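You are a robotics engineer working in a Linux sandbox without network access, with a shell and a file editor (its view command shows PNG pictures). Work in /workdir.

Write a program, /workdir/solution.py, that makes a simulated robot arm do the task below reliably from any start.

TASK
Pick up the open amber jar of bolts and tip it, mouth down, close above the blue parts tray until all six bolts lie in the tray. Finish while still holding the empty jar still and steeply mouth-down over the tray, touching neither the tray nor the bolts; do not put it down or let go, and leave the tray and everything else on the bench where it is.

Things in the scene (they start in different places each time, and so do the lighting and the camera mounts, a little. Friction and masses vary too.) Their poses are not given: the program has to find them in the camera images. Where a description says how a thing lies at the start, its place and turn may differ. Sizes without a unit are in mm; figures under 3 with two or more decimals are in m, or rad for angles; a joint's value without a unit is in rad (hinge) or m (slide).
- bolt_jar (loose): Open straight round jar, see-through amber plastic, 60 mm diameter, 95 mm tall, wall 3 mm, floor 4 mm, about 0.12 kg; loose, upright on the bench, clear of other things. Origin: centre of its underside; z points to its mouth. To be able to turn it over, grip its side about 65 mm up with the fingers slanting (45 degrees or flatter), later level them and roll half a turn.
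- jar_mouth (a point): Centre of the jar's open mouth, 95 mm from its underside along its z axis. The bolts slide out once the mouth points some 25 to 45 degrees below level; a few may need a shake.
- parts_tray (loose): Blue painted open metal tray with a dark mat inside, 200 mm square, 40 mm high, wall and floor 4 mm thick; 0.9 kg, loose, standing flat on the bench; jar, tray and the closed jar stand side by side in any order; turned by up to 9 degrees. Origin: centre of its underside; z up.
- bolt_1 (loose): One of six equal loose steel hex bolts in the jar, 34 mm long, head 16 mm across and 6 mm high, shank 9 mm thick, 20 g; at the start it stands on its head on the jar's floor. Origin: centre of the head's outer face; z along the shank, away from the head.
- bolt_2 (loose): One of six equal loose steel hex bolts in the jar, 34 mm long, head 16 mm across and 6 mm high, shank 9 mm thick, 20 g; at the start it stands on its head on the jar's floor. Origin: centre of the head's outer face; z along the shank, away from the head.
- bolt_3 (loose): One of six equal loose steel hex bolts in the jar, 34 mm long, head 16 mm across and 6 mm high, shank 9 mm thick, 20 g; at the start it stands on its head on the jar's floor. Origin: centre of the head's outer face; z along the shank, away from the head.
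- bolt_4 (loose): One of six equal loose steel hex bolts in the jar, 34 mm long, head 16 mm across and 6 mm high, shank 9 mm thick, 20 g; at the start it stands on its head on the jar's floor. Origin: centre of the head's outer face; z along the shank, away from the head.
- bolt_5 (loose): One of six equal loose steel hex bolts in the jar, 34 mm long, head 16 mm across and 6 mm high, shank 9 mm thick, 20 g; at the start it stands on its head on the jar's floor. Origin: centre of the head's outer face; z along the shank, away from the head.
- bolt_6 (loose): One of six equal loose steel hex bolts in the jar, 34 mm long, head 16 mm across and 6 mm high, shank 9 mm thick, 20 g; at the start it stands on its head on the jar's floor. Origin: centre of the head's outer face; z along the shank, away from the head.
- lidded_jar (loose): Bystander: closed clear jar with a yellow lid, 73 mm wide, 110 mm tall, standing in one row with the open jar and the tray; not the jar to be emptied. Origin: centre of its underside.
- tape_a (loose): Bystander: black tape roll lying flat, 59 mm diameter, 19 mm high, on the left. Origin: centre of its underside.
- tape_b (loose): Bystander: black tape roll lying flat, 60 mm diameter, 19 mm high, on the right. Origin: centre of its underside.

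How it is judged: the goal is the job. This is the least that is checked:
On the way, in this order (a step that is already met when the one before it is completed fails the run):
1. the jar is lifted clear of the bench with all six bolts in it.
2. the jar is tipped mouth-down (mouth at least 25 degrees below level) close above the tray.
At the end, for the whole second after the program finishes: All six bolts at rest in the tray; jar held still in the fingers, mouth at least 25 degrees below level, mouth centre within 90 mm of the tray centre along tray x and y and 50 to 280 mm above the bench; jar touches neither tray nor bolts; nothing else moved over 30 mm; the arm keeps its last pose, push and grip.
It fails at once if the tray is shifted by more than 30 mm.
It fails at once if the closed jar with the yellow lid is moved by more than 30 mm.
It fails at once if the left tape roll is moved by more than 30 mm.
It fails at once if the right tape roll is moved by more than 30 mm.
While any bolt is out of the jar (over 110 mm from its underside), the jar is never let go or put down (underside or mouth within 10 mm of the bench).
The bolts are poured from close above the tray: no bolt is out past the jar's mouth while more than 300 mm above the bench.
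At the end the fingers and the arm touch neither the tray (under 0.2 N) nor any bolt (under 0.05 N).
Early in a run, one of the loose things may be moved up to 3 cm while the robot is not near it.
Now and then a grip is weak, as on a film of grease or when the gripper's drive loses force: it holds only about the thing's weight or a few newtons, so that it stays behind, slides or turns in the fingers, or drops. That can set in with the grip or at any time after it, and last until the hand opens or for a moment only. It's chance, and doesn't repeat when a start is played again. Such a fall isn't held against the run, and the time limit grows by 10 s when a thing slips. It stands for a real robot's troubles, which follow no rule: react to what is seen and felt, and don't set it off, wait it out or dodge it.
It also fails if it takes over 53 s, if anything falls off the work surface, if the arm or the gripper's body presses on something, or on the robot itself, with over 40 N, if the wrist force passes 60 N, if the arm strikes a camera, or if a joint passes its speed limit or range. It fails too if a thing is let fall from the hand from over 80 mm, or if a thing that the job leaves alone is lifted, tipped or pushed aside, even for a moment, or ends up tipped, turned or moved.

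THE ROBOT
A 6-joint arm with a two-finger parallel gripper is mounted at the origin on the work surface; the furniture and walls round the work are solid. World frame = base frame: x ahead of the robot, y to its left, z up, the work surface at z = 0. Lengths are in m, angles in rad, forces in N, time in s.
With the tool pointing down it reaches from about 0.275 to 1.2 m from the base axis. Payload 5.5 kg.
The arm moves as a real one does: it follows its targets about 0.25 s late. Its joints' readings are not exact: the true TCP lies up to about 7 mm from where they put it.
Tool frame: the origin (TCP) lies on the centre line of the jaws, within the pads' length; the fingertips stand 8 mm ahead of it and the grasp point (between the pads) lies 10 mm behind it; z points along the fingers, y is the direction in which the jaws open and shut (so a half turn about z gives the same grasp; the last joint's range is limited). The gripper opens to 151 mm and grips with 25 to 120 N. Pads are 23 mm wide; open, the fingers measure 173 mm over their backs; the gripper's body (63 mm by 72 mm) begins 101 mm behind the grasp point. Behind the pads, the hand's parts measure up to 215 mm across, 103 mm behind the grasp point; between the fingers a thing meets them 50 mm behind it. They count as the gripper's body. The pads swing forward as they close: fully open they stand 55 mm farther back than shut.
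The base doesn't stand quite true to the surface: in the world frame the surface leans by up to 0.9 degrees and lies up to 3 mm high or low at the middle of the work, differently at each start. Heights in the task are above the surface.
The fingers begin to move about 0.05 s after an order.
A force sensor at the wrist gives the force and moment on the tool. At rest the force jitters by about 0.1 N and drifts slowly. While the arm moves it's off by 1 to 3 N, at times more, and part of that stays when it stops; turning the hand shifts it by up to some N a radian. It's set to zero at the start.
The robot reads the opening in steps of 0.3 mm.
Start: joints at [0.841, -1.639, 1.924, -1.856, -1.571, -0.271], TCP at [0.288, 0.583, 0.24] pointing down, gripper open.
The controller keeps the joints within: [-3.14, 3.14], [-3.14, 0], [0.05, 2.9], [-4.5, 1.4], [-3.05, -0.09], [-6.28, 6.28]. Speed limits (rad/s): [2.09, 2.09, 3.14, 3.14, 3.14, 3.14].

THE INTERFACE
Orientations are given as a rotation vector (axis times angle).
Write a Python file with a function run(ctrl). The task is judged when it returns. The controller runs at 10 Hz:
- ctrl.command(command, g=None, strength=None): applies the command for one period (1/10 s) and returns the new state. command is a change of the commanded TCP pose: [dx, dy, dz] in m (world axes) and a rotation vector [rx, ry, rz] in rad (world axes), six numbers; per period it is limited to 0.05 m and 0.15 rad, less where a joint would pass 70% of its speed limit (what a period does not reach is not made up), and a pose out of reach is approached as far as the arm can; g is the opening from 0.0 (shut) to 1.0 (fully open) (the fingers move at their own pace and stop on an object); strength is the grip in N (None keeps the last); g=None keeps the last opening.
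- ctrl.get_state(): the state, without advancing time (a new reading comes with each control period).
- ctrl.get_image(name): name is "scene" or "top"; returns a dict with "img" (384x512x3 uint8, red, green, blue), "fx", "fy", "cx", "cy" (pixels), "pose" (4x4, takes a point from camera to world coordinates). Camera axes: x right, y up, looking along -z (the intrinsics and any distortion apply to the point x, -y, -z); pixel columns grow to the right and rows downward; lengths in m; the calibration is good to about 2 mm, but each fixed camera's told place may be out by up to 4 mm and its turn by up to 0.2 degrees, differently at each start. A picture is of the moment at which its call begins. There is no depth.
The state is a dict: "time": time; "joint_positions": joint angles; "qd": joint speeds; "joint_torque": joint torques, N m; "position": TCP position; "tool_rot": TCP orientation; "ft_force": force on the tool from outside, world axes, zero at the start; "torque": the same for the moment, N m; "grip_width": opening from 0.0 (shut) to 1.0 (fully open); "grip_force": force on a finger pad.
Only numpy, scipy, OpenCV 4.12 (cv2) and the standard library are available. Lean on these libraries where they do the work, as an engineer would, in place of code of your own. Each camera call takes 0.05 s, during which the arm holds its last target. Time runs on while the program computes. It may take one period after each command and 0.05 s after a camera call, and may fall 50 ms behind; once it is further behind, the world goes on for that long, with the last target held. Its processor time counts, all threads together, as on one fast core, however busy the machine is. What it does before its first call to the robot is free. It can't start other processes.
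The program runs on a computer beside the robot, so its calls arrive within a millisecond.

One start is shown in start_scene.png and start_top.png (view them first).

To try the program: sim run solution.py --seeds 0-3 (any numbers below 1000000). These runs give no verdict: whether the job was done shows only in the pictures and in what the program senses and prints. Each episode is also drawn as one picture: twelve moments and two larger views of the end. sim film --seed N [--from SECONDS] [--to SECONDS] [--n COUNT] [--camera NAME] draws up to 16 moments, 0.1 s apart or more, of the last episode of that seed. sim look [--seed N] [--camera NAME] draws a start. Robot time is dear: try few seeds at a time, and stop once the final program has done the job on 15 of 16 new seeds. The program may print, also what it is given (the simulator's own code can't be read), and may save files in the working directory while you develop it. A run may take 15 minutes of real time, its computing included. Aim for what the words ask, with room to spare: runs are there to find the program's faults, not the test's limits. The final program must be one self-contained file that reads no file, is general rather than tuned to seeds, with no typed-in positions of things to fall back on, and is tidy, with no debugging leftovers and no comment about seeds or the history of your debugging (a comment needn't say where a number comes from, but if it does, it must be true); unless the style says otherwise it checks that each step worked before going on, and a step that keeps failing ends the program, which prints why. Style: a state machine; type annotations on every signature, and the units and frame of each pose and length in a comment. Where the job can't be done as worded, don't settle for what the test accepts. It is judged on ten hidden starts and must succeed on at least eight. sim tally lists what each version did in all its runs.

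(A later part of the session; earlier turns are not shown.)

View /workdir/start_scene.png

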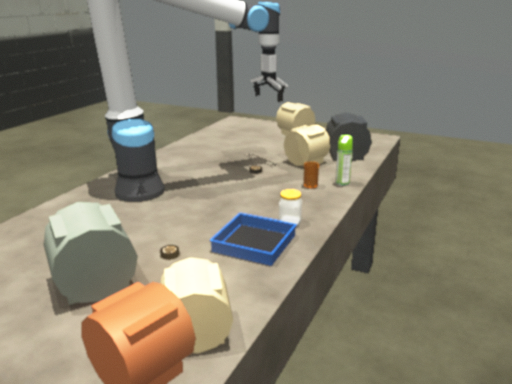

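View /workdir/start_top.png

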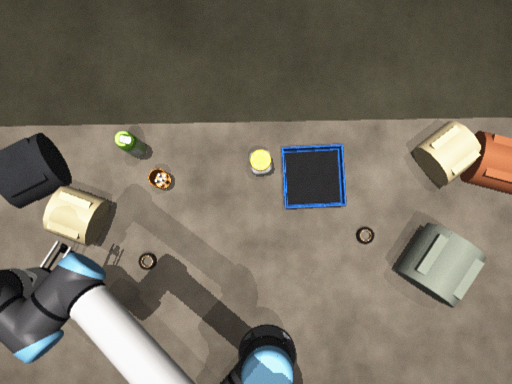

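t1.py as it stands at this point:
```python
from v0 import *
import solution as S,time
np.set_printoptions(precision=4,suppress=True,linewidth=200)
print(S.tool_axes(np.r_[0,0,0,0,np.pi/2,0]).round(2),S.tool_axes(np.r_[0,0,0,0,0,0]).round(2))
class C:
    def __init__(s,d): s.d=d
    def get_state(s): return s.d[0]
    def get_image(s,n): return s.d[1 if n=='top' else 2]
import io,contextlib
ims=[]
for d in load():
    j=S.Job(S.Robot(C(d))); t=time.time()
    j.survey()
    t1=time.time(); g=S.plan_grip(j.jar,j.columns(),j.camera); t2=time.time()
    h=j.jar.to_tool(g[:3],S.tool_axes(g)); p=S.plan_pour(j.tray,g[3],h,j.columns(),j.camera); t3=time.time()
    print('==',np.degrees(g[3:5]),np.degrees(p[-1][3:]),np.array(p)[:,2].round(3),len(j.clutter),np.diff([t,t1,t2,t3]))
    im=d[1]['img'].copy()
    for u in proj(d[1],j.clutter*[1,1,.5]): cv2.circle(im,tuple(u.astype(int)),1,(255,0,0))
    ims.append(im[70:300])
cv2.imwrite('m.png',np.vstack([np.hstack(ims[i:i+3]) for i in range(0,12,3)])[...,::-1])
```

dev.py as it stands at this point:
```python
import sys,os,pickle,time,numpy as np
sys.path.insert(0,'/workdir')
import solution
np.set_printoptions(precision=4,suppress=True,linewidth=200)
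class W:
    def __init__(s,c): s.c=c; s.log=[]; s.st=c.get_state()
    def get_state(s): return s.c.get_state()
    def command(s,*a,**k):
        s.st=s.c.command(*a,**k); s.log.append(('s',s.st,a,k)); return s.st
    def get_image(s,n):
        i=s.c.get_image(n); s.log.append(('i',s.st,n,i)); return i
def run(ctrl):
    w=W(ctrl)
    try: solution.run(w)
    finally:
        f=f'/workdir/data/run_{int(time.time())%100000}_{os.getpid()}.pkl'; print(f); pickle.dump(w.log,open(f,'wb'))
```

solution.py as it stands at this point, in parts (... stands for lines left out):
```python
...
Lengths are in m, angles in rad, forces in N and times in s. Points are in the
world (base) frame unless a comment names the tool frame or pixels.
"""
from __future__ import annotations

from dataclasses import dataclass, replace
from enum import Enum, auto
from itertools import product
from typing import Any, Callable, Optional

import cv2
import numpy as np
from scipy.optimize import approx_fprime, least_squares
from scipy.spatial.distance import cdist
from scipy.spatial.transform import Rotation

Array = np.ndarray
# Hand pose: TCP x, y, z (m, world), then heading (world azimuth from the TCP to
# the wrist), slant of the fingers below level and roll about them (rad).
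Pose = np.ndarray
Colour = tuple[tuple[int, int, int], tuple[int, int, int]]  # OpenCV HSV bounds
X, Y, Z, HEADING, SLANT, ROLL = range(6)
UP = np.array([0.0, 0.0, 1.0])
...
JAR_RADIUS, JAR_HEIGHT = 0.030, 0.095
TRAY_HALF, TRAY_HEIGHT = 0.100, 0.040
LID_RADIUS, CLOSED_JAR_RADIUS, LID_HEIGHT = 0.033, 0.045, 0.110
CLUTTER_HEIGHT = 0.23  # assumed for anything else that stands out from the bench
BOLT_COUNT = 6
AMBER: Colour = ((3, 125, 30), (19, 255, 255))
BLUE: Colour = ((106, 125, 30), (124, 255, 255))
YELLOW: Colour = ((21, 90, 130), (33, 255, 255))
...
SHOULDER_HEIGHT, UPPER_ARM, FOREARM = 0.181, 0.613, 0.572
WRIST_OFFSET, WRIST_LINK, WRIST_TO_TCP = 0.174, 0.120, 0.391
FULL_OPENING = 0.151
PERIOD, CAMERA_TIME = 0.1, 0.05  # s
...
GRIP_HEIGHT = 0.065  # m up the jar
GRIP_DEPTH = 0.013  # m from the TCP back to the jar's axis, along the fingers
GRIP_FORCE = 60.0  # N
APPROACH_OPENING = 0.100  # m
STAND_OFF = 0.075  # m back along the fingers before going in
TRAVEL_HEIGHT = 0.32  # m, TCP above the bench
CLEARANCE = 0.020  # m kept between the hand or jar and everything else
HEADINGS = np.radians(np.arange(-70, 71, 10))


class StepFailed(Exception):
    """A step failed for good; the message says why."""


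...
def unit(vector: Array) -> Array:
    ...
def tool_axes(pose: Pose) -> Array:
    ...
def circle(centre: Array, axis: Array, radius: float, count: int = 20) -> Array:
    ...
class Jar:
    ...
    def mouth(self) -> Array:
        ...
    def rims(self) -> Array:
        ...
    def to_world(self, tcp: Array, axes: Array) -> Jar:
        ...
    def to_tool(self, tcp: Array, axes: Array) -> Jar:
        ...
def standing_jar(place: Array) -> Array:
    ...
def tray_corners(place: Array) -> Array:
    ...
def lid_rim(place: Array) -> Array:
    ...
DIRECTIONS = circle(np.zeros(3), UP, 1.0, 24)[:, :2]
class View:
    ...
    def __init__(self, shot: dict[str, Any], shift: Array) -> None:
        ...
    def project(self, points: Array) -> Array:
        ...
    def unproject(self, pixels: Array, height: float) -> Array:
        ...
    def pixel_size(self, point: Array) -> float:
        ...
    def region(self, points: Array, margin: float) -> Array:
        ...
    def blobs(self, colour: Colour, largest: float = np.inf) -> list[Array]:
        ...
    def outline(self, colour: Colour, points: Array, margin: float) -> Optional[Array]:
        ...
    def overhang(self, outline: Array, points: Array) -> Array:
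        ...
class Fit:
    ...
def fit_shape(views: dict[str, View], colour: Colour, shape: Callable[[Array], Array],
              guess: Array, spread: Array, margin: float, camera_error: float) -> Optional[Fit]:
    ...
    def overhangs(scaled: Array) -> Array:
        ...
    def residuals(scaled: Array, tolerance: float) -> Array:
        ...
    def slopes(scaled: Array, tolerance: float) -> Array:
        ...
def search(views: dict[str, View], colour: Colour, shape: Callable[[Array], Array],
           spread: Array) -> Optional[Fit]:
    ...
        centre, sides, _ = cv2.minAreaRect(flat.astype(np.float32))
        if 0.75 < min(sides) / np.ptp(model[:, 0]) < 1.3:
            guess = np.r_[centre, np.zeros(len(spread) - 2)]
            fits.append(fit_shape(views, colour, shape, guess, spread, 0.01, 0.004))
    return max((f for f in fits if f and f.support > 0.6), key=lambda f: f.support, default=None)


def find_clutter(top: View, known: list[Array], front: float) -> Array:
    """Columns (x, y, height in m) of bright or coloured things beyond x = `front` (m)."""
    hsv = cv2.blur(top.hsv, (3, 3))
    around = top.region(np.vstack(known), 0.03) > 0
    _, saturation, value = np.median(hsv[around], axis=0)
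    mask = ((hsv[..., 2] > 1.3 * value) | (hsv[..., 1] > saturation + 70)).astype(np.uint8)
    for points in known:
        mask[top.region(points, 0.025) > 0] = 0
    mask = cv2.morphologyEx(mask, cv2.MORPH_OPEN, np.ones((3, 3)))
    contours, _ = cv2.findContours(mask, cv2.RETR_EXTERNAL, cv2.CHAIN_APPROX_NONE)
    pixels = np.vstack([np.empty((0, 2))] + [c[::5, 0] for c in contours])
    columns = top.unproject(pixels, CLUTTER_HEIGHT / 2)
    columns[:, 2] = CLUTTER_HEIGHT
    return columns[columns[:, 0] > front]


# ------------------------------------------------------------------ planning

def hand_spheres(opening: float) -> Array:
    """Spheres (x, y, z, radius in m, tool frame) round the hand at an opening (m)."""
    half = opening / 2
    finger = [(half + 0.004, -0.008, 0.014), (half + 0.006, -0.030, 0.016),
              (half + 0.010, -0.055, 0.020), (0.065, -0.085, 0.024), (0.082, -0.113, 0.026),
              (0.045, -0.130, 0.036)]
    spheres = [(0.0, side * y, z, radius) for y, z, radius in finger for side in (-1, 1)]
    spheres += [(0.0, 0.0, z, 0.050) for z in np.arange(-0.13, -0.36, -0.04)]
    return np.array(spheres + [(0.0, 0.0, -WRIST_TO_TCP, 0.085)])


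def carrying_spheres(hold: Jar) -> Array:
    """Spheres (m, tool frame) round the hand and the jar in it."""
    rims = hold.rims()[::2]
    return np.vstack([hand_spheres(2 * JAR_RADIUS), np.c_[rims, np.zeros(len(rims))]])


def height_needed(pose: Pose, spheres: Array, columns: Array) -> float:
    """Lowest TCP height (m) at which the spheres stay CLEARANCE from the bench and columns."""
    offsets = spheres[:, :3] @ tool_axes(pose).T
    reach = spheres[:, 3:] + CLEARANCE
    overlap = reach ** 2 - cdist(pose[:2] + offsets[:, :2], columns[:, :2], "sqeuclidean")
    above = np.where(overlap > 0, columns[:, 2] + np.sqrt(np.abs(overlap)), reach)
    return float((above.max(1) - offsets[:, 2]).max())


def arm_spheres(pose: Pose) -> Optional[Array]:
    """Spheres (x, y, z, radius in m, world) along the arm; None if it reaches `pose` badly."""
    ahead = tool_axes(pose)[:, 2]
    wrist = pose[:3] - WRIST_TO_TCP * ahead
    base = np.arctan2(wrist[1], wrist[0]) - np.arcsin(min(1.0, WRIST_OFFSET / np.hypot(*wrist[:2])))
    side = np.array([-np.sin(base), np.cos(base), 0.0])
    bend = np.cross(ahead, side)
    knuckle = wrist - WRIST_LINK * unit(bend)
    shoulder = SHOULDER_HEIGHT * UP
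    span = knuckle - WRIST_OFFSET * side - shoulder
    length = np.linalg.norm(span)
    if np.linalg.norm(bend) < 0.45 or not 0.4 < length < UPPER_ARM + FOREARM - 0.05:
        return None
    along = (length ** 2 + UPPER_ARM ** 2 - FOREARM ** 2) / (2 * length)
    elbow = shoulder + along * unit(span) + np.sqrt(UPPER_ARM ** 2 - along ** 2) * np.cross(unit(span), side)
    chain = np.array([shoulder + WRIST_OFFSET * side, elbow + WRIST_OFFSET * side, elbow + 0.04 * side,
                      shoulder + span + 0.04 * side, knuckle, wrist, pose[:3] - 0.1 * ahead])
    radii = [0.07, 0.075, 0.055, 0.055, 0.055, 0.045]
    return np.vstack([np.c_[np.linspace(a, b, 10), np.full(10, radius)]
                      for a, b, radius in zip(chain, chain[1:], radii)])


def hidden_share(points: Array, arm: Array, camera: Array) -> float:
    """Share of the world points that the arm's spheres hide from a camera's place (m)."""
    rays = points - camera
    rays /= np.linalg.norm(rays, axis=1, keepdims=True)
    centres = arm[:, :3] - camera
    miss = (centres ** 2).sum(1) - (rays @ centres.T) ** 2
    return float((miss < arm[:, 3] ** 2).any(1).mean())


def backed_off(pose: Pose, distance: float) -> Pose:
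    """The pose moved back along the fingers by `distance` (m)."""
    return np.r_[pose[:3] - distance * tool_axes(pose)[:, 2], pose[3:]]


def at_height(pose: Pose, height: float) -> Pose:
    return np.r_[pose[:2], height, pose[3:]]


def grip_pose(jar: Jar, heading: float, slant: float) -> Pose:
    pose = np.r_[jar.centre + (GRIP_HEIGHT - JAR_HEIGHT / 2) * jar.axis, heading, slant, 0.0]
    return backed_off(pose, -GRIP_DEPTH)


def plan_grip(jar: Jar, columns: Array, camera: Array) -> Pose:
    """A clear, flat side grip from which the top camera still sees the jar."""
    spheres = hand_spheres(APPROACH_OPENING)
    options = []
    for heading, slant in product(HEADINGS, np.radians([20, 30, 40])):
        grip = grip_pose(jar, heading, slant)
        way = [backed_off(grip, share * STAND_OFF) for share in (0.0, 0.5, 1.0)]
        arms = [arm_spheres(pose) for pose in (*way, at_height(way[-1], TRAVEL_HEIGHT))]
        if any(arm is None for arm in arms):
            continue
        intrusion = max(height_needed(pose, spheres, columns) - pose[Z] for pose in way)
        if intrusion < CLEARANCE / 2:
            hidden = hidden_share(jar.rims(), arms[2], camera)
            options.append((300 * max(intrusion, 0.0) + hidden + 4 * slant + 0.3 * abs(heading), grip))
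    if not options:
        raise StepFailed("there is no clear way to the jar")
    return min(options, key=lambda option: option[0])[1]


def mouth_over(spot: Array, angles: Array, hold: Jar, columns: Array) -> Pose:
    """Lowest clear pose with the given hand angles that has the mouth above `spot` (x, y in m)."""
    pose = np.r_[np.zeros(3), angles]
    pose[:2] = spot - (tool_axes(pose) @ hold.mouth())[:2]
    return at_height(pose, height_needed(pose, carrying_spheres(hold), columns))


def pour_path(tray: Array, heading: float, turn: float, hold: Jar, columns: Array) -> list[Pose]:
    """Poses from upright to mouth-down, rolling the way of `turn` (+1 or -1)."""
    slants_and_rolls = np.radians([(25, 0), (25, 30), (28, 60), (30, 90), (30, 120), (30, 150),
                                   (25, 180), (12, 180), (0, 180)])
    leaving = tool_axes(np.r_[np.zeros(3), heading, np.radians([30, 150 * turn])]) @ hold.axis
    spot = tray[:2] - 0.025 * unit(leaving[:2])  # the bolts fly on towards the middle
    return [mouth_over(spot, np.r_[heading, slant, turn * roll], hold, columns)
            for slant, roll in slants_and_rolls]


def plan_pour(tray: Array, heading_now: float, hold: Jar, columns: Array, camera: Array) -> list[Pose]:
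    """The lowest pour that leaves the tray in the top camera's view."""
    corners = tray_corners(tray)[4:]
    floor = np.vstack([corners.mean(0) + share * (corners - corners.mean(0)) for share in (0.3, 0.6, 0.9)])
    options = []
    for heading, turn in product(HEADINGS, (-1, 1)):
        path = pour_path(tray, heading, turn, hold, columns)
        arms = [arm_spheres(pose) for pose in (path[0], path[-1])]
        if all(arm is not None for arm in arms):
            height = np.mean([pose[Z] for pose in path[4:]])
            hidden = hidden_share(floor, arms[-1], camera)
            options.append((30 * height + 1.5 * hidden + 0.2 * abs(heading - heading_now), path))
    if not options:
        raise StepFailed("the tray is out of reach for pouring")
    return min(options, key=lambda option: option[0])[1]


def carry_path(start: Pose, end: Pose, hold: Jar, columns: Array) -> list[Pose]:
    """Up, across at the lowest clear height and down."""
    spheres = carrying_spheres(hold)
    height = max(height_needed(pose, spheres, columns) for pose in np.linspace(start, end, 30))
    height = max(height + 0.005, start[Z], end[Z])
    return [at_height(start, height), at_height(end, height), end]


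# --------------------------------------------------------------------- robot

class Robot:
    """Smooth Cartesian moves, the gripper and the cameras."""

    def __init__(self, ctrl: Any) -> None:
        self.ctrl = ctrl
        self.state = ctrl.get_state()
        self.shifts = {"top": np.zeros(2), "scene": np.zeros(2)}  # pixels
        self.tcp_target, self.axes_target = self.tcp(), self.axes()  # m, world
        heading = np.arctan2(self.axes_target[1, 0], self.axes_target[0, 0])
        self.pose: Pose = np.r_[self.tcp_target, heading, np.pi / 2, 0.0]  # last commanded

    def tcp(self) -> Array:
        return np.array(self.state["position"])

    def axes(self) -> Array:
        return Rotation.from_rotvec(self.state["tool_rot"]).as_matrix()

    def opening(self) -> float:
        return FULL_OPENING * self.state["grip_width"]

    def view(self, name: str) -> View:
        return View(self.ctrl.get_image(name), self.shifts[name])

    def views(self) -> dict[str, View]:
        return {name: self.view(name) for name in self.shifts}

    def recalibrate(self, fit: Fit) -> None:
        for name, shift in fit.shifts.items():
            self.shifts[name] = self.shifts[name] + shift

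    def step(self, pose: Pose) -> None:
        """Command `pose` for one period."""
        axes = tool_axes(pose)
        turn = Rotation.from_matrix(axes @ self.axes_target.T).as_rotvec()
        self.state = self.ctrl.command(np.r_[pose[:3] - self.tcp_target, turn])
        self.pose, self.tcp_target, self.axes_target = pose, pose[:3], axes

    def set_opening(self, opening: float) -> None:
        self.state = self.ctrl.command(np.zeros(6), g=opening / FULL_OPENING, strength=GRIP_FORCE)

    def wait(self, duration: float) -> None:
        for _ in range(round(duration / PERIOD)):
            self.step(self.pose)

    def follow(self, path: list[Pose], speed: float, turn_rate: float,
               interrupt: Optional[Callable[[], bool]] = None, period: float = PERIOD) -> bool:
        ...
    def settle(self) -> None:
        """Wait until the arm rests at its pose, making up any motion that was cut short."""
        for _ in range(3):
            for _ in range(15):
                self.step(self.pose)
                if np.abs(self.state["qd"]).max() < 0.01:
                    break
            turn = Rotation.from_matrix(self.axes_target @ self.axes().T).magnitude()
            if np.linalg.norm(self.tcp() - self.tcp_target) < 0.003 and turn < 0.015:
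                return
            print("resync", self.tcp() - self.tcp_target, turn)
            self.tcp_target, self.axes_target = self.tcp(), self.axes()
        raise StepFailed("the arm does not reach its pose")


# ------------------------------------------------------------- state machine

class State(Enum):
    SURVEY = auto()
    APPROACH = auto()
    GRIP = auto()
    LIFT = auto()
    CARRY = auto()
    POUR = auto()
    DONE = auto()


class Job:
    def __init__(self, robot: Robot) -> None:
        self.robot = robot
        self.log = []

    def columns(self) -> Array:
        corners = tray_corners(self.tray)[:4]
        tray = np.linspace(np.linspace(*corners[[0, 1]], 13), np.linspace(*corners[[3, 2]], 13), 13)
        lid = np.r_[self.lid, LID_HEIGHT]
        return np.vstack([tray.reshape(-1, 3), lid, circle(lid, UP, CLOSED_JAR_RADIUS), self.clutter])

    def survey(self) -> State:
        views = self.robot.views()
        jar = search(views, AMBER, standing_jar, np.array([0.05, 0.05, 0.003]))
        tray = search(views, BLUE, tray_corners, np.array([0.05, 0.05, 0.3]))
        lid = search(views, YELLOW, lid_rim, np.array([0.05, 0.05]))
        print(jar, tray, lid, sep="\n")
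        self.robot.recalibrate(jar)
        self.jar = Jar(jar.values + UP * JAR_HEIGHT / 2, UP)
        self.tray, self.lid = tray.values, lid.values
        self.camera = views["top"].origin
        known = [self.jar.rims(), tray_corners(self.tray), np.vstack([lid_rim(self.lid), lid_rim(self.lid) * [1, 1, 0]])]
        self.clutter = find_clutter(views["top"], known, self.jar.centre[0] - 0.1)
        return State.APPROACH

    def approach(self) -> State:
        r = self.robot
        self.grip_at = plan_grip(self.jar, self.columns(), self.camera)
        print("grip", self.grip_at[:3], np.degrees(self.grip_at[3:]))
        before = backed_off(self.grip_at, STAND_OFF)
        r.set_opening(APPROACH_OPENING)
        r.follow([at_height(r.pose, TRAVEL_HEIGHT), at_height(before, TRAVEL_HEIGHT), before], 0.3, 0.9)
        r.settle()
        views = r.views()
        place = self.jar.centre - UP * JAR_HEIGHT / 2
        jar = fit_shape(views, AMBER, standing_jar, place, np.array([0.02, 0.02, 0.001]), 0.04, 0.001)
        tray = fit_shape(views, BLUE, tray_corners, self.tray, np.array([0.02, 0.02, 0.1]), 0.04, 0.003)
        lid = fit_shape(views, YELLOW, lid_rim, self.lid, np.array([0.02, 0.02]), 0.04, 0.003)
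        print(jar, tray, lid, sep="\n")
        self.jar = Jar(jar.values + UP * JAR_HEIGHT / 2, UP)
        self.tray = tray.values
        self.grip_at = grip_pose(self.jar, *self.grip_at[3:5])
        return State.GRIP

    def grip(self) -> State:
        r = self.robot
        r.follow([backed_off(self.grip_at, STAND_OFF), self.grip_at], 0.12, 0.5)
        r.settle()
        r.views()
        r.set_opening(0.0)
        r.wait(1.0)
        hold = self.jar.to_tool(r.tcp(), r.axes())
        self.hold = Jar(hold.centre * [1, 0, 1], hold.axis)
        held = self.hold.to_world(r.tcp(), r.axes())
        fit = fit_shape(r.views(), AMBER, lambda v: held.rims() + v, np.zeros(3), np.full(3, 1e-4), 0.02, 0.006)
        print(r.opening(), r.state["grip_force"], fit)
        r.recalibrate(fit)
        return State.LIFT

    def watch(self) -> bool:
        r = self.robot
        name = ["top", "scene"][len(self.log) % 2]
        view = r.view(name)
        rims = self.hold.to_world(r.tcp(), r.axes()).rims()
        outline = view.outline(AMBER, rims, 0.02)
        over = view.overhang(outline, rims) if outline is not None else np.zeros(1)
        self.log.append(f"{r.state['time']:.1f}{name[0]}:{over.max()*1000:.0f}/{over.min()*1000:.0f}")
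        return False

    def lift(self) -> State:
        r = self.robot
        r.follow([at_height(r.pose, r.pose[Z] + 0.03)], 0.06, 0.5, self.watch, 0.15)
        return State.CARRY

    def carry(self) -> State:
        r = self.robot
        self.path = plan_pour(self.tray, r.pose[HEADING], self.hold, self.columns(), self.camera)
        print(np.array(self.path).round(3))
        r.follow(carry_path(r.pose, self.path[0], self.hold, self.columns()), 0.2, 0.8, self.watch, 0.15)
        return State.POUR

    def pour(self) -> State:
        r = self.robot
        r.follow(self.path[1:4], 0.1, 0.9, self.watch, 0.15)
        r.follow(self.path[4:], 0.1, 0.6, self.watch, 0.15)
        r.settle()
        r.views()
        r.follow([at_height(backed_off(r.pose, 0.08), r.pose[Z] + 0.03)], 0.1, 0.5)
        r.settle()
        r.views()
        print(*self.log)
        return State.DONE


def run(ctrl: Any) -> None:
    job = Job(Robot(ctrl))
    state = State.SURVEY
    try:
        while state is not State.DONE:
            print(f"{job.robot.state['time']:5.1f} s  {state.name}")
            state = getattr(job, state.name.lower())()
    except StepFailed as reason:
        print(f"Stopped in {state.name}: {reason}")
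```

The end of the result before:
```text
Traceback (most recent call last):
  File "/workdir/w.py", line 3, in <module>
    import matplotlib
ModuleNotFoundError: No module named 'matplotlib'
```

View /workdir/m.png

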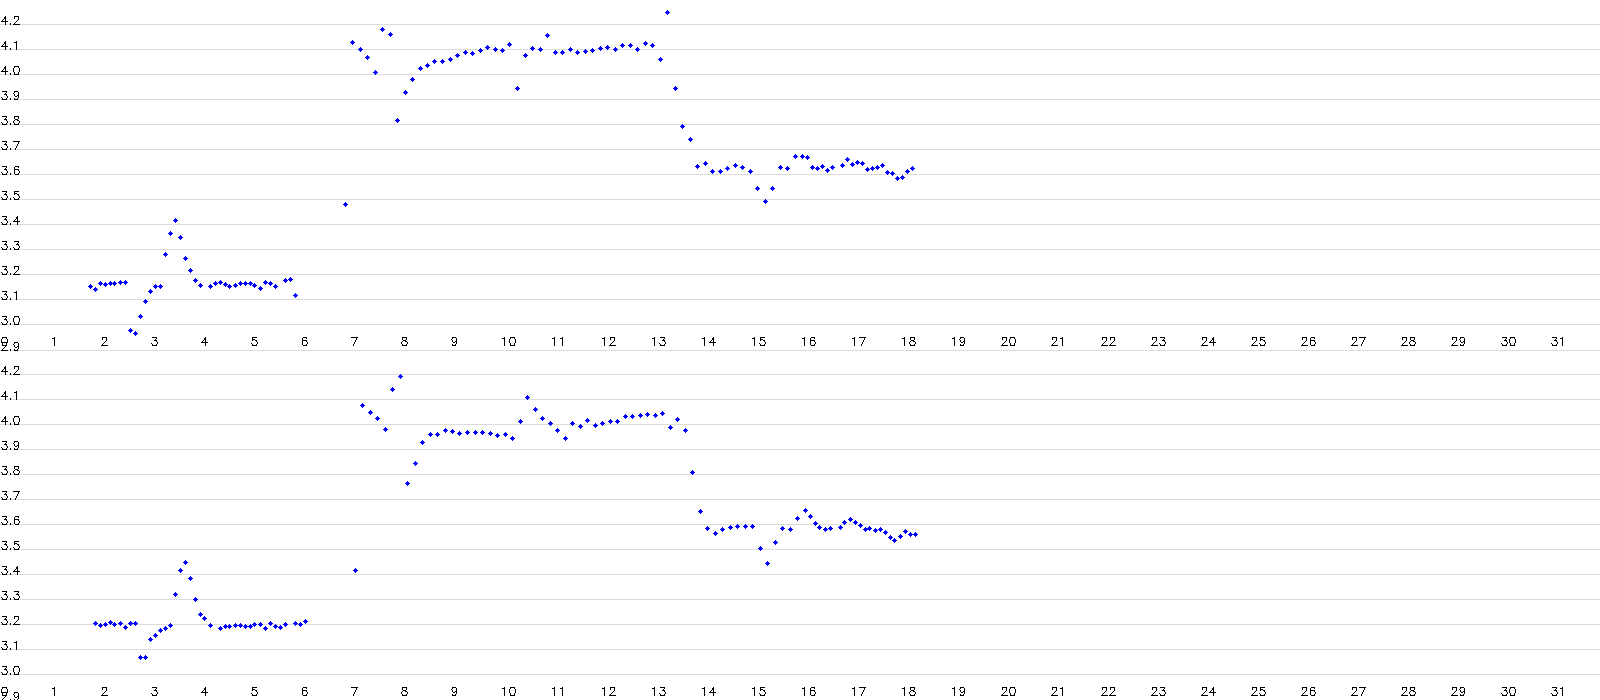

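```bash
cd /workdir; python3 - <<'E'
s=open('solution.py').read()
a=s.index('def find_clutter'); 
s=s[:a]+'''def find_clutter(top: View, known: list[Array], front: float) -> Array:
    """Columns (x, y, height in m) round bright or coloured things beyond x = `front` (m)."""
    hsv = cv2.blur(top.hsv, (3, 3))
    _, saturation, value = np.median(hsv[top.region(np.vstack(known), 0.05) > 0], axis=0)
    mask = ((hsv[..., 2] > min(1.35 * value, 235)) | (hsv[..., 1] > saturation + 70)).astype(np.uint8)
    for points in known:
        mask[top.region(points, 0.025) > 0] = 0
    mask = cv2.morphologyEx(mask, cv2.MORPH_OPEN, np.ones((3, 3)))
    bulky = cv2.morphologyEx(mask, cv2.MORPH_OPEN, np.ones((19, 19)))
    mask |= cv2.dilate(bulky, np.ones((19, 19)))  # takes in their shaded sides
    contours, _ = cv2.findContours(mask, cv2.RETR_EXTERNAL, cv2.CHAIN_APPROX_NONE)
    pixels = np.vstack([np.empty((0, 2))] + [c[::6, 0] for c in contours])
    columns = top.unproject(pixels, CLUTTER_HEIGHT / 2)
    columns[:, 2] = CLUTTER_HEIGHT
    return columns[columns[:, 0] > front]


# ------------------------------------------------------------------ planning

def hand_spheres(opening: float) -> Array:
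    """Spheres (x, y, z, radius in m, tool frame) round the hand at an opening (m)."""
    half = opening / 2
    pad = [(0.0, half + 0.004, z, 0.014) for z in (0.0, -0.025)]
    link = [(x, y, z, 0.012) for x in (-0.019, 0.019)
            for y, z in np.linspace((half + 0.028, -0.045), (0.028, -0.125), 4)]
    finger = np.array(pad + link)
    body = [(0.0, 0.0, z, 0.050) for z in np.arange(-0.14, -0.36, -0.04)]
    return np.vstack([finger, finger * [1, -1, 1, 1], body, (0.0, 0.0, -WRIST_TO_TCP, 0.085)])


def carrying_spheres(hold: Jar) -> Array:
    """Spheres (m, tool frame) round the hand and the jar in it."""
    rims = hold.rims()[::2]
    return np.vstack([hand_spheres(2 * JAR_RADIUS), np.c_[rims, np.zeros(len(rims))]])


def placed(spheres: Array, pose: Pose) -> Array:
    """Tool-frame spheres in the world (m)."""
    return np.c_[pose[:3] + spheres[:, :3] @ tool_axes(pose).T, spheres[:, 3]]


def arm_spheres(pose: Pose) -> Optional[Array]:
    """Spheres (x, y, z, radius in m, world) along the arm; None if it reaches `pose` badly."""
    ahead = tool_axes(pose)[:, 2]
    wrist = pose[:3] - WRIST_TO_TCP * ahead
    base = np.arctan2(wrist[1], wrist[0]) - np.arcsin(min(1.0, WRIST_OFFSET / np.hypot(*wrist[:2])))
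    side = np.array([-np.sin(base), np.cos(base), 0.0])
    bend = np.cross(ahead, side)
    knuckle = wrist - WRIST_LINK * unit(bend)
    shoulder = SHOULDER_HEIGHT * UP
    span = knuckle - WRIST_OFFSET * side - shoulder
    length = np.linalg.norm(span)
    if np.linalg.norm(bend) < 0.45 or not 0.4 < length < UPPER_ARM + FOREARM - 0.04:
        return None
    along = (length ** 2 + UPPER_ARM ** 2 - FOREARM ** 2) / (2 * length)
    rise = np.sqrt(UPPER_ARM ** 2 - along ** 2)
    elbow = shoulder + along * unit(span) + rise * np.cross(unit(span), side)
    chain = np.array([shoulder + WRIST_OFFSET * side, elbow + WRIST_OFFSET * side, elbow + 0.04 * side,
                      shoulder + span + 0.02 * side, knuckle + 0.02 * side, wrist])
    return np.c_[np.linspace(chain[:-1], chain[1:], 8).reshape(-1, 3),
                 np.tile([0.07, 0.08, 0.06, 0.06, 0.06], 8)]


def intrusion(spheres: Array, columns: Array) -> float:
    """How far (m) world spheres must rise to be CLEARANCE from the bench and the columns."""
    reach = spheres[:, 3:] + CLEARANCE
    overlap = reach ** 2 - cdist(spheres[:, :2], columns[:, :2], "sqeuclidean")
    lowest = np.where(overlap > 0, columns[:, 2] + np.sqrt(np.abs(overlap)), reach)
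    return float((lowest.max(1) - spheres[:, 2]).max())


def hidden_share(points: Array, spheres: Array, camera: Array) -> float:
    """Share of the world points that world spheres hide from a camera's place (m)."""
    ranges = np.linalg.norm(points - camera, axis=1, keepdims=True)
    centres = spheres[:, :3] - camera
    along = (points - camera) / ranges @ centres.T
    crossed = (centres ** 2).sum(1) - along ** 2 < spheres[:, 3] ** 2
    return float((crossed & (along < ranges)).any(1).mean())


def backed_off(pose: Pose, distance: float) -> Pose:
    """The pose moved back along the fingers by `distance` (m)."""
    return np.r_[pose[:3] - distance * tool_axes(pose)[:, 2], pose[3:]]


def at_height(pose: Pose, height: float) -> Pose:
    return np.r_[pose[:2], height, pose[3:]]


def lowest(pose: Pose, spheres: Array, columns: Array) -> Pose:
    """The pose moved up or down until the tool-frame spheres are just clear."""
    return at_height(pose, pose[Z] + intrusion(placed(spheres, pose), columns))


def grip_pose(jar: Jar, heading: float, slant: float) -> Pose:
    pose = np.r_[jar.centre + (GRIP_HEIGHT - JAR_HEIGHT / 2) * jar.axis, heading, slant, 0.0]
    return backed_off(pose, -GRIP_DEPTH)


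def plan_grip(jar: Jar, columns: Array, cameras: list[Array]) -> Pose:
    """A clear, flat side grip from which the cameras still see the jar."""
    hand = hand_spheres(APPROACH_OPENING)
    options = []
    for heading, slant in product(HEADINGS, np.radians([20, 30, 40])):
        grip = grip_pose(jar, heading, slant)
        way = [backed_off(grip, share * STAND_OFF) for share in (0.0, 0.5, 1.0)]
        arms = [arm_spheres(pose) for pose in (*way, at_height(way[-1], TRAVEL_HEIGHT))]
        if any(arm is None for arm in arms):
            continue
        bodies = [np.vstack([placed(hand, pose), arm]) for pose, arm in zip(way, arms)]
        tight = max(0.0, *(intrusion(body, columns) for body in bodies))
        if tight < CLEARANCE / 2:
            hidden = sum(hidden_share(jar.rims(), bodies[-1], camera) for camera in cameras)
            options.append((300 * tight + hidden + 6 * slant + 0.3 * abs(heading), grip))
    if not options:
        raise StepFailed("there is no clear way to the jar")
    return min(options, key=lambda option: option[0])[1]


def mouth_over(spot: Array, angles: Array, hold: Jar, columns: Array) -> Pose:
    """Lowest clear pose with the given hand angles that has the mouth above `spot` (x, y in m)."""
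    pose = np.r_[np.zeros(3), angles]
    pose[:2] = spot - (tool_axes(pose) @ hold.mouth())[:2]
    return lowest(pose, carrying_spheres(hold), columns)


def pour_path(tray: Array, heading: float, turn: float, hold: Jar, columns: Array) -> list[Pose]:
    """Poses from upright to mouth-down, rolling the way of `turn` (+1 or -1)."""
    leaving = tool_axes(np.r_[np.zeros(3), heading, np.radians([28, 140 * turn])]) @ hold.axis
    spot = tray[:2] - POUR_LEAD * unit(leaving[:2])
    return [mouth_over(spot, np.r_[heading, slant, turn * roll], hold, columns)
            for slant, roll in POUR_ANGLES]


def plan_pour(tray: Array, heading_now: float, hold: Jar, columns: Array,
              cameras: list[Array]) -> list[Pose]:
    """The lowest pour in which the cameras still see the jar."""
    options = []
    for heading, turn in product(HEADINGS, (-1, 1)):
        path = pour_path(tray, heading, turn, hold, columns)
        ends = path[0], path[-1]
        arms = [arm_spheres(pose) for pose in ends]
        if any(arm is None or intrusion(arm, columns) > 0 for arm in arms):
            continue
        height = np.mean([pose[Z] for pose in path[TIPPED:]])
        hidden = sum(hidden_share(hold.to_world(pose[:3], tool_axes(pose)).rims(),
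                                  np.vstack([placed(hand_spheres(2 * JAR_RADIUS), pose), arm]), camera)
                     for pose, arm in zip(ends, arms) for camera in cameras)
        options.append((30 * height + 0.6 * hidden + 0.2 * abs(heading - heading_now), path))
    if not options:
        raise StepFailed("the tray is out of reach for pouring")
    return min(options, key=lambda option: option[0])[1]


def carry_path(start: Pose, end: Pose, hold: Jar, columns: Array) -> list[Pose]:
    """A low path that rises, in steps short enough to follow smoothly, over what is in the way."""
    hand = carrying_spheres(hold)
    poses = np.linspace(start, end, 25)
    for pose in poses[1:-1]:
        arm = arm_spheres(pose)
        body = placed(hand, pose) if arm is None else np.vstack([placed(hand, pose), arm])
        pose[Z] += intrusion(body, columns) + 0.005
    needed = maximum_filter1d(poses[:, Z], 5, mode="nearest")
    index = np.arange(len(poses))
    poses[:, Z] = (needed - 0.006 * np.abs(index[:, None] - index)).max(1)
    return [*poses, end]


def parking_pose(now: Pose, hold: Jar, columns: Array, bench: float) -> Pose:
    """Nearest pose with the held jar upright just above a free part of the bench (height in m)."""
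    upright = np.r_[now[:4], max(0.25, np.arctan2(-hold.axis[2], -hold.axis[0])), 0.0]
    jar = hold.to_world(upright[:3], tool_axes(upright))
    upright[Z] += bench + PARKING_GAP - jar.rims()[:, 2].min()
    hand = hand_spheres(APPROACH_OPENING)
    shifts = np.array(list(product(np.arange(-0.24, 0.061, 0.03), np.arange(-0.24, 0.241, 0.03))))
    for shift in shifts[np.argsort(np.linalg.norm(shifts, axis=1))]:
        pose = upright + np.r_[shift, np.zeros(4)]
        arm = arm_spheres(pose)
        if (arm is not None and cdist([jar.centre[:2] + shift], columns[:, :2]).min() > JAR_RADIUS + CLEARANCE
                and intrusion(np.vstack([placed(hand, pose), arm]), columns) < CLEARANCE / 2):
            return pose
    raise StepFailed("there is no free place to set the jar down")


'''+s[s.index('# --------------------------------------------------------------------- robot'):]
s=s.replace("from scipy.optimize","from scipy.ndimage import maximum_filter1d\nfrom scipy.optimize").replace(", replace","")
s=s.replace("HEADINGS = np.radians(np.arange(-70, 71, 10))","""PARKING_GAP = 0.008  # m under the jar before it is lowered by feel
POUR_LEAD = 0.040  # m that the mouth stays short of the tray's middle, as the bolts run on
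HEADINGS = np.radians(np.arange(-60, 61, 10))
# Slant and roll of the fingers through the pour; no bolt leaves before entry TIPPED.
POUR_ANGLES = np.radians([(22, 0), (24, 30), (26, 60), (28, 90), (28, 120), (28, 150),
                          (22, 180), (11, 180), (0, 180)])
TIPPED = 3""")
s=s.replace('''    def set_opening(self, opening: float) -> None:
        self.state = self.ctrl.command(np.zeros(6), g=opening / FULL_OPENING, strength=GRIP_FORCE)
''','''    def set_opening(self, opening: float, force: float = GRIP_FORCE) -> None:
        self.state = self.ctrl.command(np.zeros(6), g=opening / FULL_OPENING, strength=force)

    def load(self) -> float:
        """Weight moment (N m) of the hand and what it holds, as if the fingers were level."""
        lever = np.cross(UP, self.axes()[:, 2])
        return float(self.state["torque"] @ lever / (lever @ lever))

    def weigh(self) -> float:
        """The load (N m), averaged at rest."""
        readings = []
        for _ in range(3):
            self.step(self.pose)
            readings.append(self.load())
        return float(np.mean(readings))
''').replace('''            print("resync", self.tcp() - self.tcp_target, turn)\n''','')
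s=s[:s.index('# ------------------------------------------------------------- state machine')]+'''# ------------------------------------------------------------- state machine

class State(Enum):
    SURVEY = auto()
    APPROACH = auto()
    GRIP = auto()
    LIFT = auto()
    CARRY = auto()
    POUR = auto()
    SHAKE = auto()
    SET_DOWN = auto()
    RELEASE = auto()
    DONE = auto()


class Job:
    def __init__(self, robot: Robot) -> None:
        self.robot = robot
        self.log = []
        self.turns = cycle(("scene", "top"))

    def columns(self) -> Array:
        corners = tray_corners(self.tray)[:4]
        tray = np.linspace(np.linspace(*corners[[0, 1]], 13), np.linspace(*corners[[3, 2]], 13), 13)
        lid = np.r_[self.lid, LID_HEIGHT]
        return np.vstack([tray.reshape(-1, 3), lid, circle(lid, UP, CLOSED_JAR_RADIUS), self.clutter])

    def held_jar(self) -> Jar:
        return self.hold.to_world(self.robot.tcp(), self.robot.axes())

    def survey(self) -> State:
        views = self.robot.views()
        jar = search(views, AMBER, standing_jar, np.array([0.05, 0.05, 0.003]))
        tray = search(views, BLUE, tray_corners, np.array([0.05, 0.05, 0.3]))
        lid = search(views, YELLOW, lid_rim, np.array([0.05, 0.05]))
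        self.robot.recalibrate(jar)
        self.jar = Jar(jar.values + UP * JAR_HEIGHT / 2, UP)
        self.tray, self.lid = tray.values, lid.values
        self.cameras = [view.origin for view in views.values()]
        known = [self.jar.rims(), tray_corners(self.tray), np.vstack([lid_rim(self.lid), lid_rim(self.lid) * [1, 1, 0]])]
        self.clutter = find_clutter(views["top"], known, self.jar.centre[0] - 0.1)
        return State.APPROACH

    def approach(self) -> State:
        r = self.robot
        self.grip_at = plan_grip(self.jar, self.columns(), self.cameras)
        print("grip", self.jar.centre, self.tray, self.lid, np.degrees(self.grip_at[3:]))
        before = backed_off(self.grip_at, STAND_OFF)
        r.set_opening(APPROACH_OPENING)
        r.follow([at_height(r.pose, TRAVEL_HEIGHT), at_height(before, TRAVEL_HEIGHT), before], 0.3, 0.9)
        r.settle()
        return State.GRIP

    def grip(self) -> State:
        r = self.robot
        views = r.views()
        place = self.jar.centre - UP * JAR_HEIGHT / 2
        jar = fit_shape(views, AMBER, standing_jar, place, np.array([0.02, 0.02, 0.001]), 0.04, 0.001)
        tray = fit_shape(views, BLUE, tray_corners, self.tray, np.array([0.02, 0.02, 0.1]), 0.04, 0.003)
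        lid = fit_shape(views, YELLOW, lid_rim, self.lid, np.array([0.02, 0.02]), 0.04, 0.003)
        print("moved", *[(f.values - g, round(f.support, 2)) if f else None for f, g in ((jar, place), (tray, self.tray), (lid, self.lid))])
        self.jar = Jar(jar.values + UP * JAR_HEIGHT / 2, UP)
        self.tray = tray.values
        self.grip_at = grip_pose(self.jar, *self.grip_at[3:5])
        self.hand_load = r.weigh()
        r.follow([backed_off(self.grip_at, STAND_OFF), self.grip_at], 0.12, 0.5)
        r.settle()
        hold = self.jar.to_tool(r.tcp(), r.axes())
        self.hold = Jar(hold.centre * [1, 0, 1], hold.axis)
        self.path = plan_pour(self.tray, r.pose[HEADING], self.hold, self.columns(), self.cameras)
        r.set_opening(0.0)
        r.wait(0.6)
        held = self.held_jar()
        fit = fit_shape(r.views(), AMBER, lambda v: held.rims() + v, np.zeros(3), np.full(3, 1e-4), 0.02, 0.006)
        print(r.opening(), r.state["grip_force"], fit.shifts, np.degrees(self.path[-1][3:]), np.array(self.path)[:, 2])
        r.recalibrate(fit)
        return State.LIFT

    def watch(self) -> bool:
        r = self.robot
        name = next(self.turns)
        view = r.view(name)
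        rims = self.held_jar().rims()
        outline = view.outline(AMBER, rims, 0.02)
        over = view.overhang(outline, rims) if outline is not None else np.zeros(1)
        self.log.append(f"{name[0]}{over.max()*1000:.0f}")
        if over.max() > 0.014 or r.opening() < 0.05 or r.state["grip_force"] < 30:
            print(f"SLIP {r.state['time']:.2f} {name} {over.max():.3f} {r.opening():.3f} {r.state['grip_force']:.1f} {r.load():.2f}")
        return False

    def lift(self) -> State:
        r = self.robot
        r.follow([at_height(r.pose, r.pose[Z] + 0.025)], 0.06, 0.5, self.watch, 0.15)
        r.settle()
        self.full_load = r.weigh()
        return State.CARRY

    def carry(self) -> State:
        r = self.robot
        r.follow(carry_path(r.pose, self.path[0], self.hold, self.columns()), 0.2, 0.8, self.watch, 0.15)
        return State.POUR

    def pour(self) -> State:
        r = self.robot
        r.follow(self.path[1:TIPPED + 1], 0.1, 0.9, self.watch, 0.15)
        r.follow(self.path[TIPPED + 1:], 0.1, 0.6, self.watch, 0.15)
        r.settle()
        r.views()
        self.l1 = r.weigh()
        return State.SHAKE

    def shake(self) -> State:
        r = self.robot
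        rest = r.pose
        for offset in (0.02, 0.02, 0.0, 0.0) * 3:
            r.step(at_height(rest, rest[Z] + offset))
        r.settle()
        l2 = r.weigh()
        r.views()
        print("loads", np.array([self.hand_load, self.full_load - self.hand_load, self.l1 - self.hand_load, l2 - self.hand_load]), (l2 - self.hand_load) / (self.full_load - self.hand_load))
        print(*self.log)
        return State.DONE


def run(ctrl: Any) -> None:
    job = Job(Robot(ctrl))
    state = State.SURVEY
    try:
        while state is not State.DONE:
            state = getattr(job, state.name.lower())()
    except StepFailed as reason:
        print(f"Stopped in {state.name}: {reason}")
'''
s=s.replace("import product","import cycle, product")
open('solution.py','w').write(s)
t=open('t1.py').read().replace('j.camera)','j.cameras)')
open('t1.py','w').write(t)
E
OMP_NUM_THREADS=1 python3 t1.py | tail -14; sim run dev.py --seeds 2-7
```

```text
== [40. 20.] [ -30.    0. -180.] [0.121 0.125 0.115 0.104 0.103 0.094 0.096 0.098 0.109] 83 [0.1328 0.1444 0.2877]
== [-20.  20.] [  50.    0. -180.] [0.12  0.125 0.113 0.103 0.103 0.093 0.096 0.096 0.11 ] 74 [0.1032 0.1373 0.2831]
== [30. 20.] [ 50.   0. 180.] [0.121 0.125 0.115 0.103 0.102 0.093 0.095 0.097 0.11 ] 85 [0.0945 0.1298 0.3026]
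== [-50.  20.] [ 40.   0. 180.] [0.121 0.126 0.115 0.104 0.103 0.094 0.096 0.097 0.11 ] 86 [0.1112 0.119  0.2759]
== [-30.  20.] [ 50.   0. 180.] [0.12  0.126 0.116 0.103 0.102 0.093 0.095 0.096 0.11 ] 98 [0.1244 0.1208 0.3246]
== [-10.  20.] [ 50.   0. 180.] [0.12  0.126 0.116 0.103 0.102 0.093 0.095 0.096 0.109] 51 [0.1165 0.1361 0.2996]
== [40. 20.] [   0.    0. -180.] [0.121 0.125 0.114 0.103 0.103 0.093 0.097 0.099 0.11 ] 77 [0.1119 0.1528 0.3253]
== [40. 20.] [  50.    0. -180.] [0.12  0.125 0.113 0.103 0.103 0.093 0.096 0.097 0.11 ] 40 [0.1063 0.1291 0.2733]
== [40. 20.] [ 50.   0. 180.] [0.12  0.126 0.116 0.103 0.102 0.094 0.095 0.097 0.11 ] 87 [0.1057 0.1187 0.2706]
== [40. 20.] [ 60.   0. 180.] [0.12  0.126 0.116 0.103 0.102 0.093 0.094 0.097 0.11 ] 90 [0.1135 0.1524 0.3541]
== [40. 20.] [ 50.   0. 180.] [0.12  0.126 0.115 0.103 0.102 0.093 0.095 0.096 0.109] 79 [0.13   0.1383 0.286 ]
== [40. 20.] [ 60.   0. 180.] [0.12  0.126 0.116 0.102 0.102 0.093 0.094 0.096 0.11 ] 56 [0.1197 0.1425 0.392 ]
== [-40.  20.] [ -30.    0. -180.] [0.12  0.124 0.115 0.103 0.103 0.094 0.097 0.098 0.109] 78 [0.0962 0.1081 0.3314]
== [40. 20.] [ -30.    0. -180.] [0.12  0.125 0.115 0.103 0.103 0.094 0.096 0.097 0.109] 81 [0.1178 0.145  0.2749]
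seed 2: ran (21.8 s, 0.05 s of it while the program computed)
  peaks (forces smoothed over 0.04 s; joint_speed as a share of its limit): {'wrist_N': 5.23, 'joint_speed': 0.28}
  printed:
    grip [ 0.5828 -0.24    0.0471] [ 0.6368  0.2769 -0.1317] [ 0.5492 -0.0092] [30. 20.  0.]
    moved (array([ 0.0002,  0.0001, -0.    ]), 1.0) (array([0.0018, 0.0019, 0.0049]), 0.71) (array([-0.0002,  0.0017]), 1.0)
    0.05810896551724138 64.78550733721931 {'top': array([0.0273, 0.1682]), 'scene': array([-0.2027, -0.4738])} [ 50.   0. 180.] [0.1208 0.1256 0.1152 0.1028 0.102  0.0936 0.0954 0.0968 0.1095]
    loads [3.1431 0.8592 0.3999 0.401 ] 0.4667677495701864
    s3 t2 s3 t2 s3 t3 s3 t2 s13 t2 s9 t3 s5 t2 s5 t3 s2 t4 s3 t4 s3 t3 s1 t4 s3 t4 s3 t5 s3 t5 s3 t4 s5 t5 s5 t5 s5 t5 s6 t5 s5 t5 s6 t4 s6 t3 s6 t4 s3 t4 s3 t3 s5 t4 s5 t2 s6 t2 s6 t2 s6
    /workdir/data/run_17298_1665.pkl
seed 3: ran (20.2 s)
  peaks (forces smoothed over 0.04 s; joint_speed as a share of its limit): {'wrist_N': 5.95, 'joint_speed': 0.27}
  printed:
    grip [0.4857 0.3583 0.0451] [ 0.6488  0.0985 -0.0942] [ 0.536  -0.2768] [-30.  20.   0.]
    moved (array([ 0.    ,  0.0002, -0.0001]), 0.96) (array([ 0.0016, -0.0017, -0.0123]), 0.54) (array([-0.0012,  0.0014]), 1.0)
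    0.05782959549071618 63.981624287323484 {'top': array([0.4245, 0.2153]), 'scene': array([-0.6814,  0.2583])} [ 50.   0. 180.] [0.1207 0.1259 0.1157 0.1026 0.1021 0.093  0.0951 0.0962 0.1094]
    loads [3.1513 0.9914 0.5157 0.5201] 0.5246585053276247
    s1 t3 s2 t2 s2 t3 s1 t2 s1 t2 s2 t2 s2 t2 s6 t4 s4 t3 s3 t3 s3 t6 s3 t6 s2 t6 s3 t7 s3 t7 s3 t7 s4 t7 s5 t6 s5 t6 s7 t5 s6 t5 s6 t5 s7 t3 s9 t3 s9 t3 s10 t3 s10 t3
    /workdir/data/run_17176_1667.pkl
seed 4: ran (21.6 s)
  peaks (forces smoothed over 0.04 s; joint_speed as a share of its limit): {'wrist_N': 4.63, 'joint_speed': 0.32}
  printed:
    grip [ 0.6447 -0.2002  0.0471] [ 0.6362  0.2197 -0.1019] [ 0.6432 -0.0295] [-10.  20.   0.]
    moved (array([-0.0009, -0.0002,  0.0006]), 1.0) (array([ 0.0017,  0.0032, -0.0016]), 1.0) (array([-0.0009,  0.0037]), 0.88)
    0.05922644562334218 63.35299918079954 {'top': array([-1.0825, -0.0107]), 'scene': array([ 0.8353, -0.6239])} [ 50.   0. 180.] [0.1205 0.1258 0.1157 0.1026 0.1021 0.0928 0.0949 0.0961 0.1094]
    SLIP 9.80 scene 0.039 0.059 63.4 4.09
    SLIP 13.85 top 0.014 0.059 63.5 4.22
    SLIP 14.15 top 0.015 0.059 63.5 4.22
    SLIP 14.45 top 0.015 0.059 63.5 4.24
    loads [3.1803 1.0066 0.6015 0.5954] 0.5914493446027678
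    s4 t2 s4 t3 s4 t2 s3 t3 s39 t5 s5 t6 s5 t0 s8 t0 s5 t-1 s4 t6 s5 t12 s4 t12 s5 t13 s5 t14 s6 t13 s6 t13 s6 t14 s5 t14 s2 t15 s6 t15 s4 t14 s4 t14 s5 t11 s3 t8 s2 t11 s1 t11 s2 t12 s3 t12 s4 t12
    /workdir/data/run_17215_1670.pkl
seed 5: ran (20.65 s)
  peaks (forces smoothed over 0.04 s; joint_speed as a share of its limit): {'wrist_N': 4.55, 'joint_speed': 0.28}
  printed:
    grip [0.5339 0.0712 0.0473] [ 0.626  -0.1211 -0.1342] [0.5356 0.2486] [-50.  20.   0.]
    moved (array([ 0.0004,  0.0001, -0.0007]), 1.0) (array([ 0.0002, -0.0023,  0.0091]), 0.88) (array([-0.0015, -0.0002]), 1.0)
    0.05727085543766579 63.3264438325952 {'top': array([-0.042 ,  0.5502]), 'scene': array([-0.1626, -1.1066])} [ 40.   0. 180.] [0.1211 0.1256 0.1151 0.1037 0.1031 0.0945 0.0965 0.0972 0.1098]
    loads [3.2127 0.9253 0.3999 0.4018] 0.4342173265886248
    s1 t2 s5 t3 s4 t3 s2 t4 s4 t3 s5 t5 s5 t5 s6 t0 s6 t2 s7 t4 s6 t6 s5 t7 s4 t8 s3 t8 s3 t8 s3 t9 s5 t9 s5 t10 s6 t10 s9 t9 s8 t9 s5 t7 s4 t3 s4 t5 s8 t6 s9 t6 s9 t6 s11
    /workdir/data/run_17193_1669.pkl
seed 6: ran (20.2 s)
  peaks (forces smoothed over 0.04 s; joint_speed as a share of its limit): {'wrist_N': 5.89, 'joint_speed': 0.39}
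  printed:
    grip [ 0.6868 -0.0058  0.0472] [ 0.6394 -0.2904 -0.048 ] [0.6662 0.2939] [40. 20.  0.]
    moved (array([-0.0003,  0.0002,  0.0001]), 1.0) (array([-0.0003,  0.0006,  0.0001]), 0.96) (array([-0.0017,  0.0028]), 1.0)
    0.05755022546419099 63.90850991489188 {'top': array([-0.2316,  0.5852]), 'scene': array([-0.4061, -0.5495])} [  50.    0. -180.] [0.1206 0.1253 0.1129 0.1032 0.103  0.0934 0.0958 0.097  0.1099]
    loads [3.1883 1.0076 0.5251 0.5205] 0.5165761564133816
    s2 t2 s2 t1 s3 t1 s2 t1 s2 t1 s1 t1 s1 t2 s1 t3 s2 t3 s2 t2 s0 t2 s2 t3 s6 t3 s10 t5 s10 t4 s8 t4 s8 t5 s8 t5 s8 t1 s8 t3 s9 t4 s8 t4 s12 t4 s11 t5 s11 t3 s11 t3
    /workdir/data/run_17349_1699.pkl
seed 7: ran (19.05 s)
  peaks (forces smoothed over 0.04 s; joint_speed as a share of its limit): {'wrist_N': 5.75, 'joint_speed': 0.29}
  printed:
    grip [0.5651 0.0417 0.0489] [0.5528 0.2664 0.0969] [ 0.5797 -0.2396] [40. 20.  0.]
    moved (array([-0.0002,  0.0001,  0.0001]), 1.0) (array([ 0.0034,  0.0012, -0.0049]), 0.54) (array([-0.0008,  0.001 ]), 1.0)
    0.05782959549071618 64.47588557195559 {'top': array([-0.4018,  0.6207]), 'scene': array([-0.5609, -0.1843])} [  0.   0. 180.] [0.1204 0.125  0.1155 0.1036 0.103  0.095  0.0964 0.0966 0.1099]
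    loads [3.1263 0.9713 0.54   0.5366] 0.5524346152061068
    s1 t4 s4 t4 s3 t2 s3 t3 s2 t0 s3 t6 s2 t7 s3 t6 s2 t7 s-0 t7 s3 t7 s3 t7 s5 t7 s6 t7 s9 t7 s9 t6 s6 t5 s5 t5 s4 t3 s8 t3 s10 t3 s12 t3 s10 t2 s10 t1 s8
    /workdir/data/run_17352_1703.pkl
seed 2 drawn, picture: /workdir/pics/film_22_2.png
seed 3 drawn, picture: /workdir/pics/film_22_3.png
seed 4 drawn, picture: /workdir/pics/film_22_4.png
seed 5 drawn, picture: /workdir/pics/film_22_5.png
seed 6 drawn, picture: /workdir/pics/film_22_6.png
seed 7 drawn, picture: /workdir/pics/film_22_7.png
6 run
```

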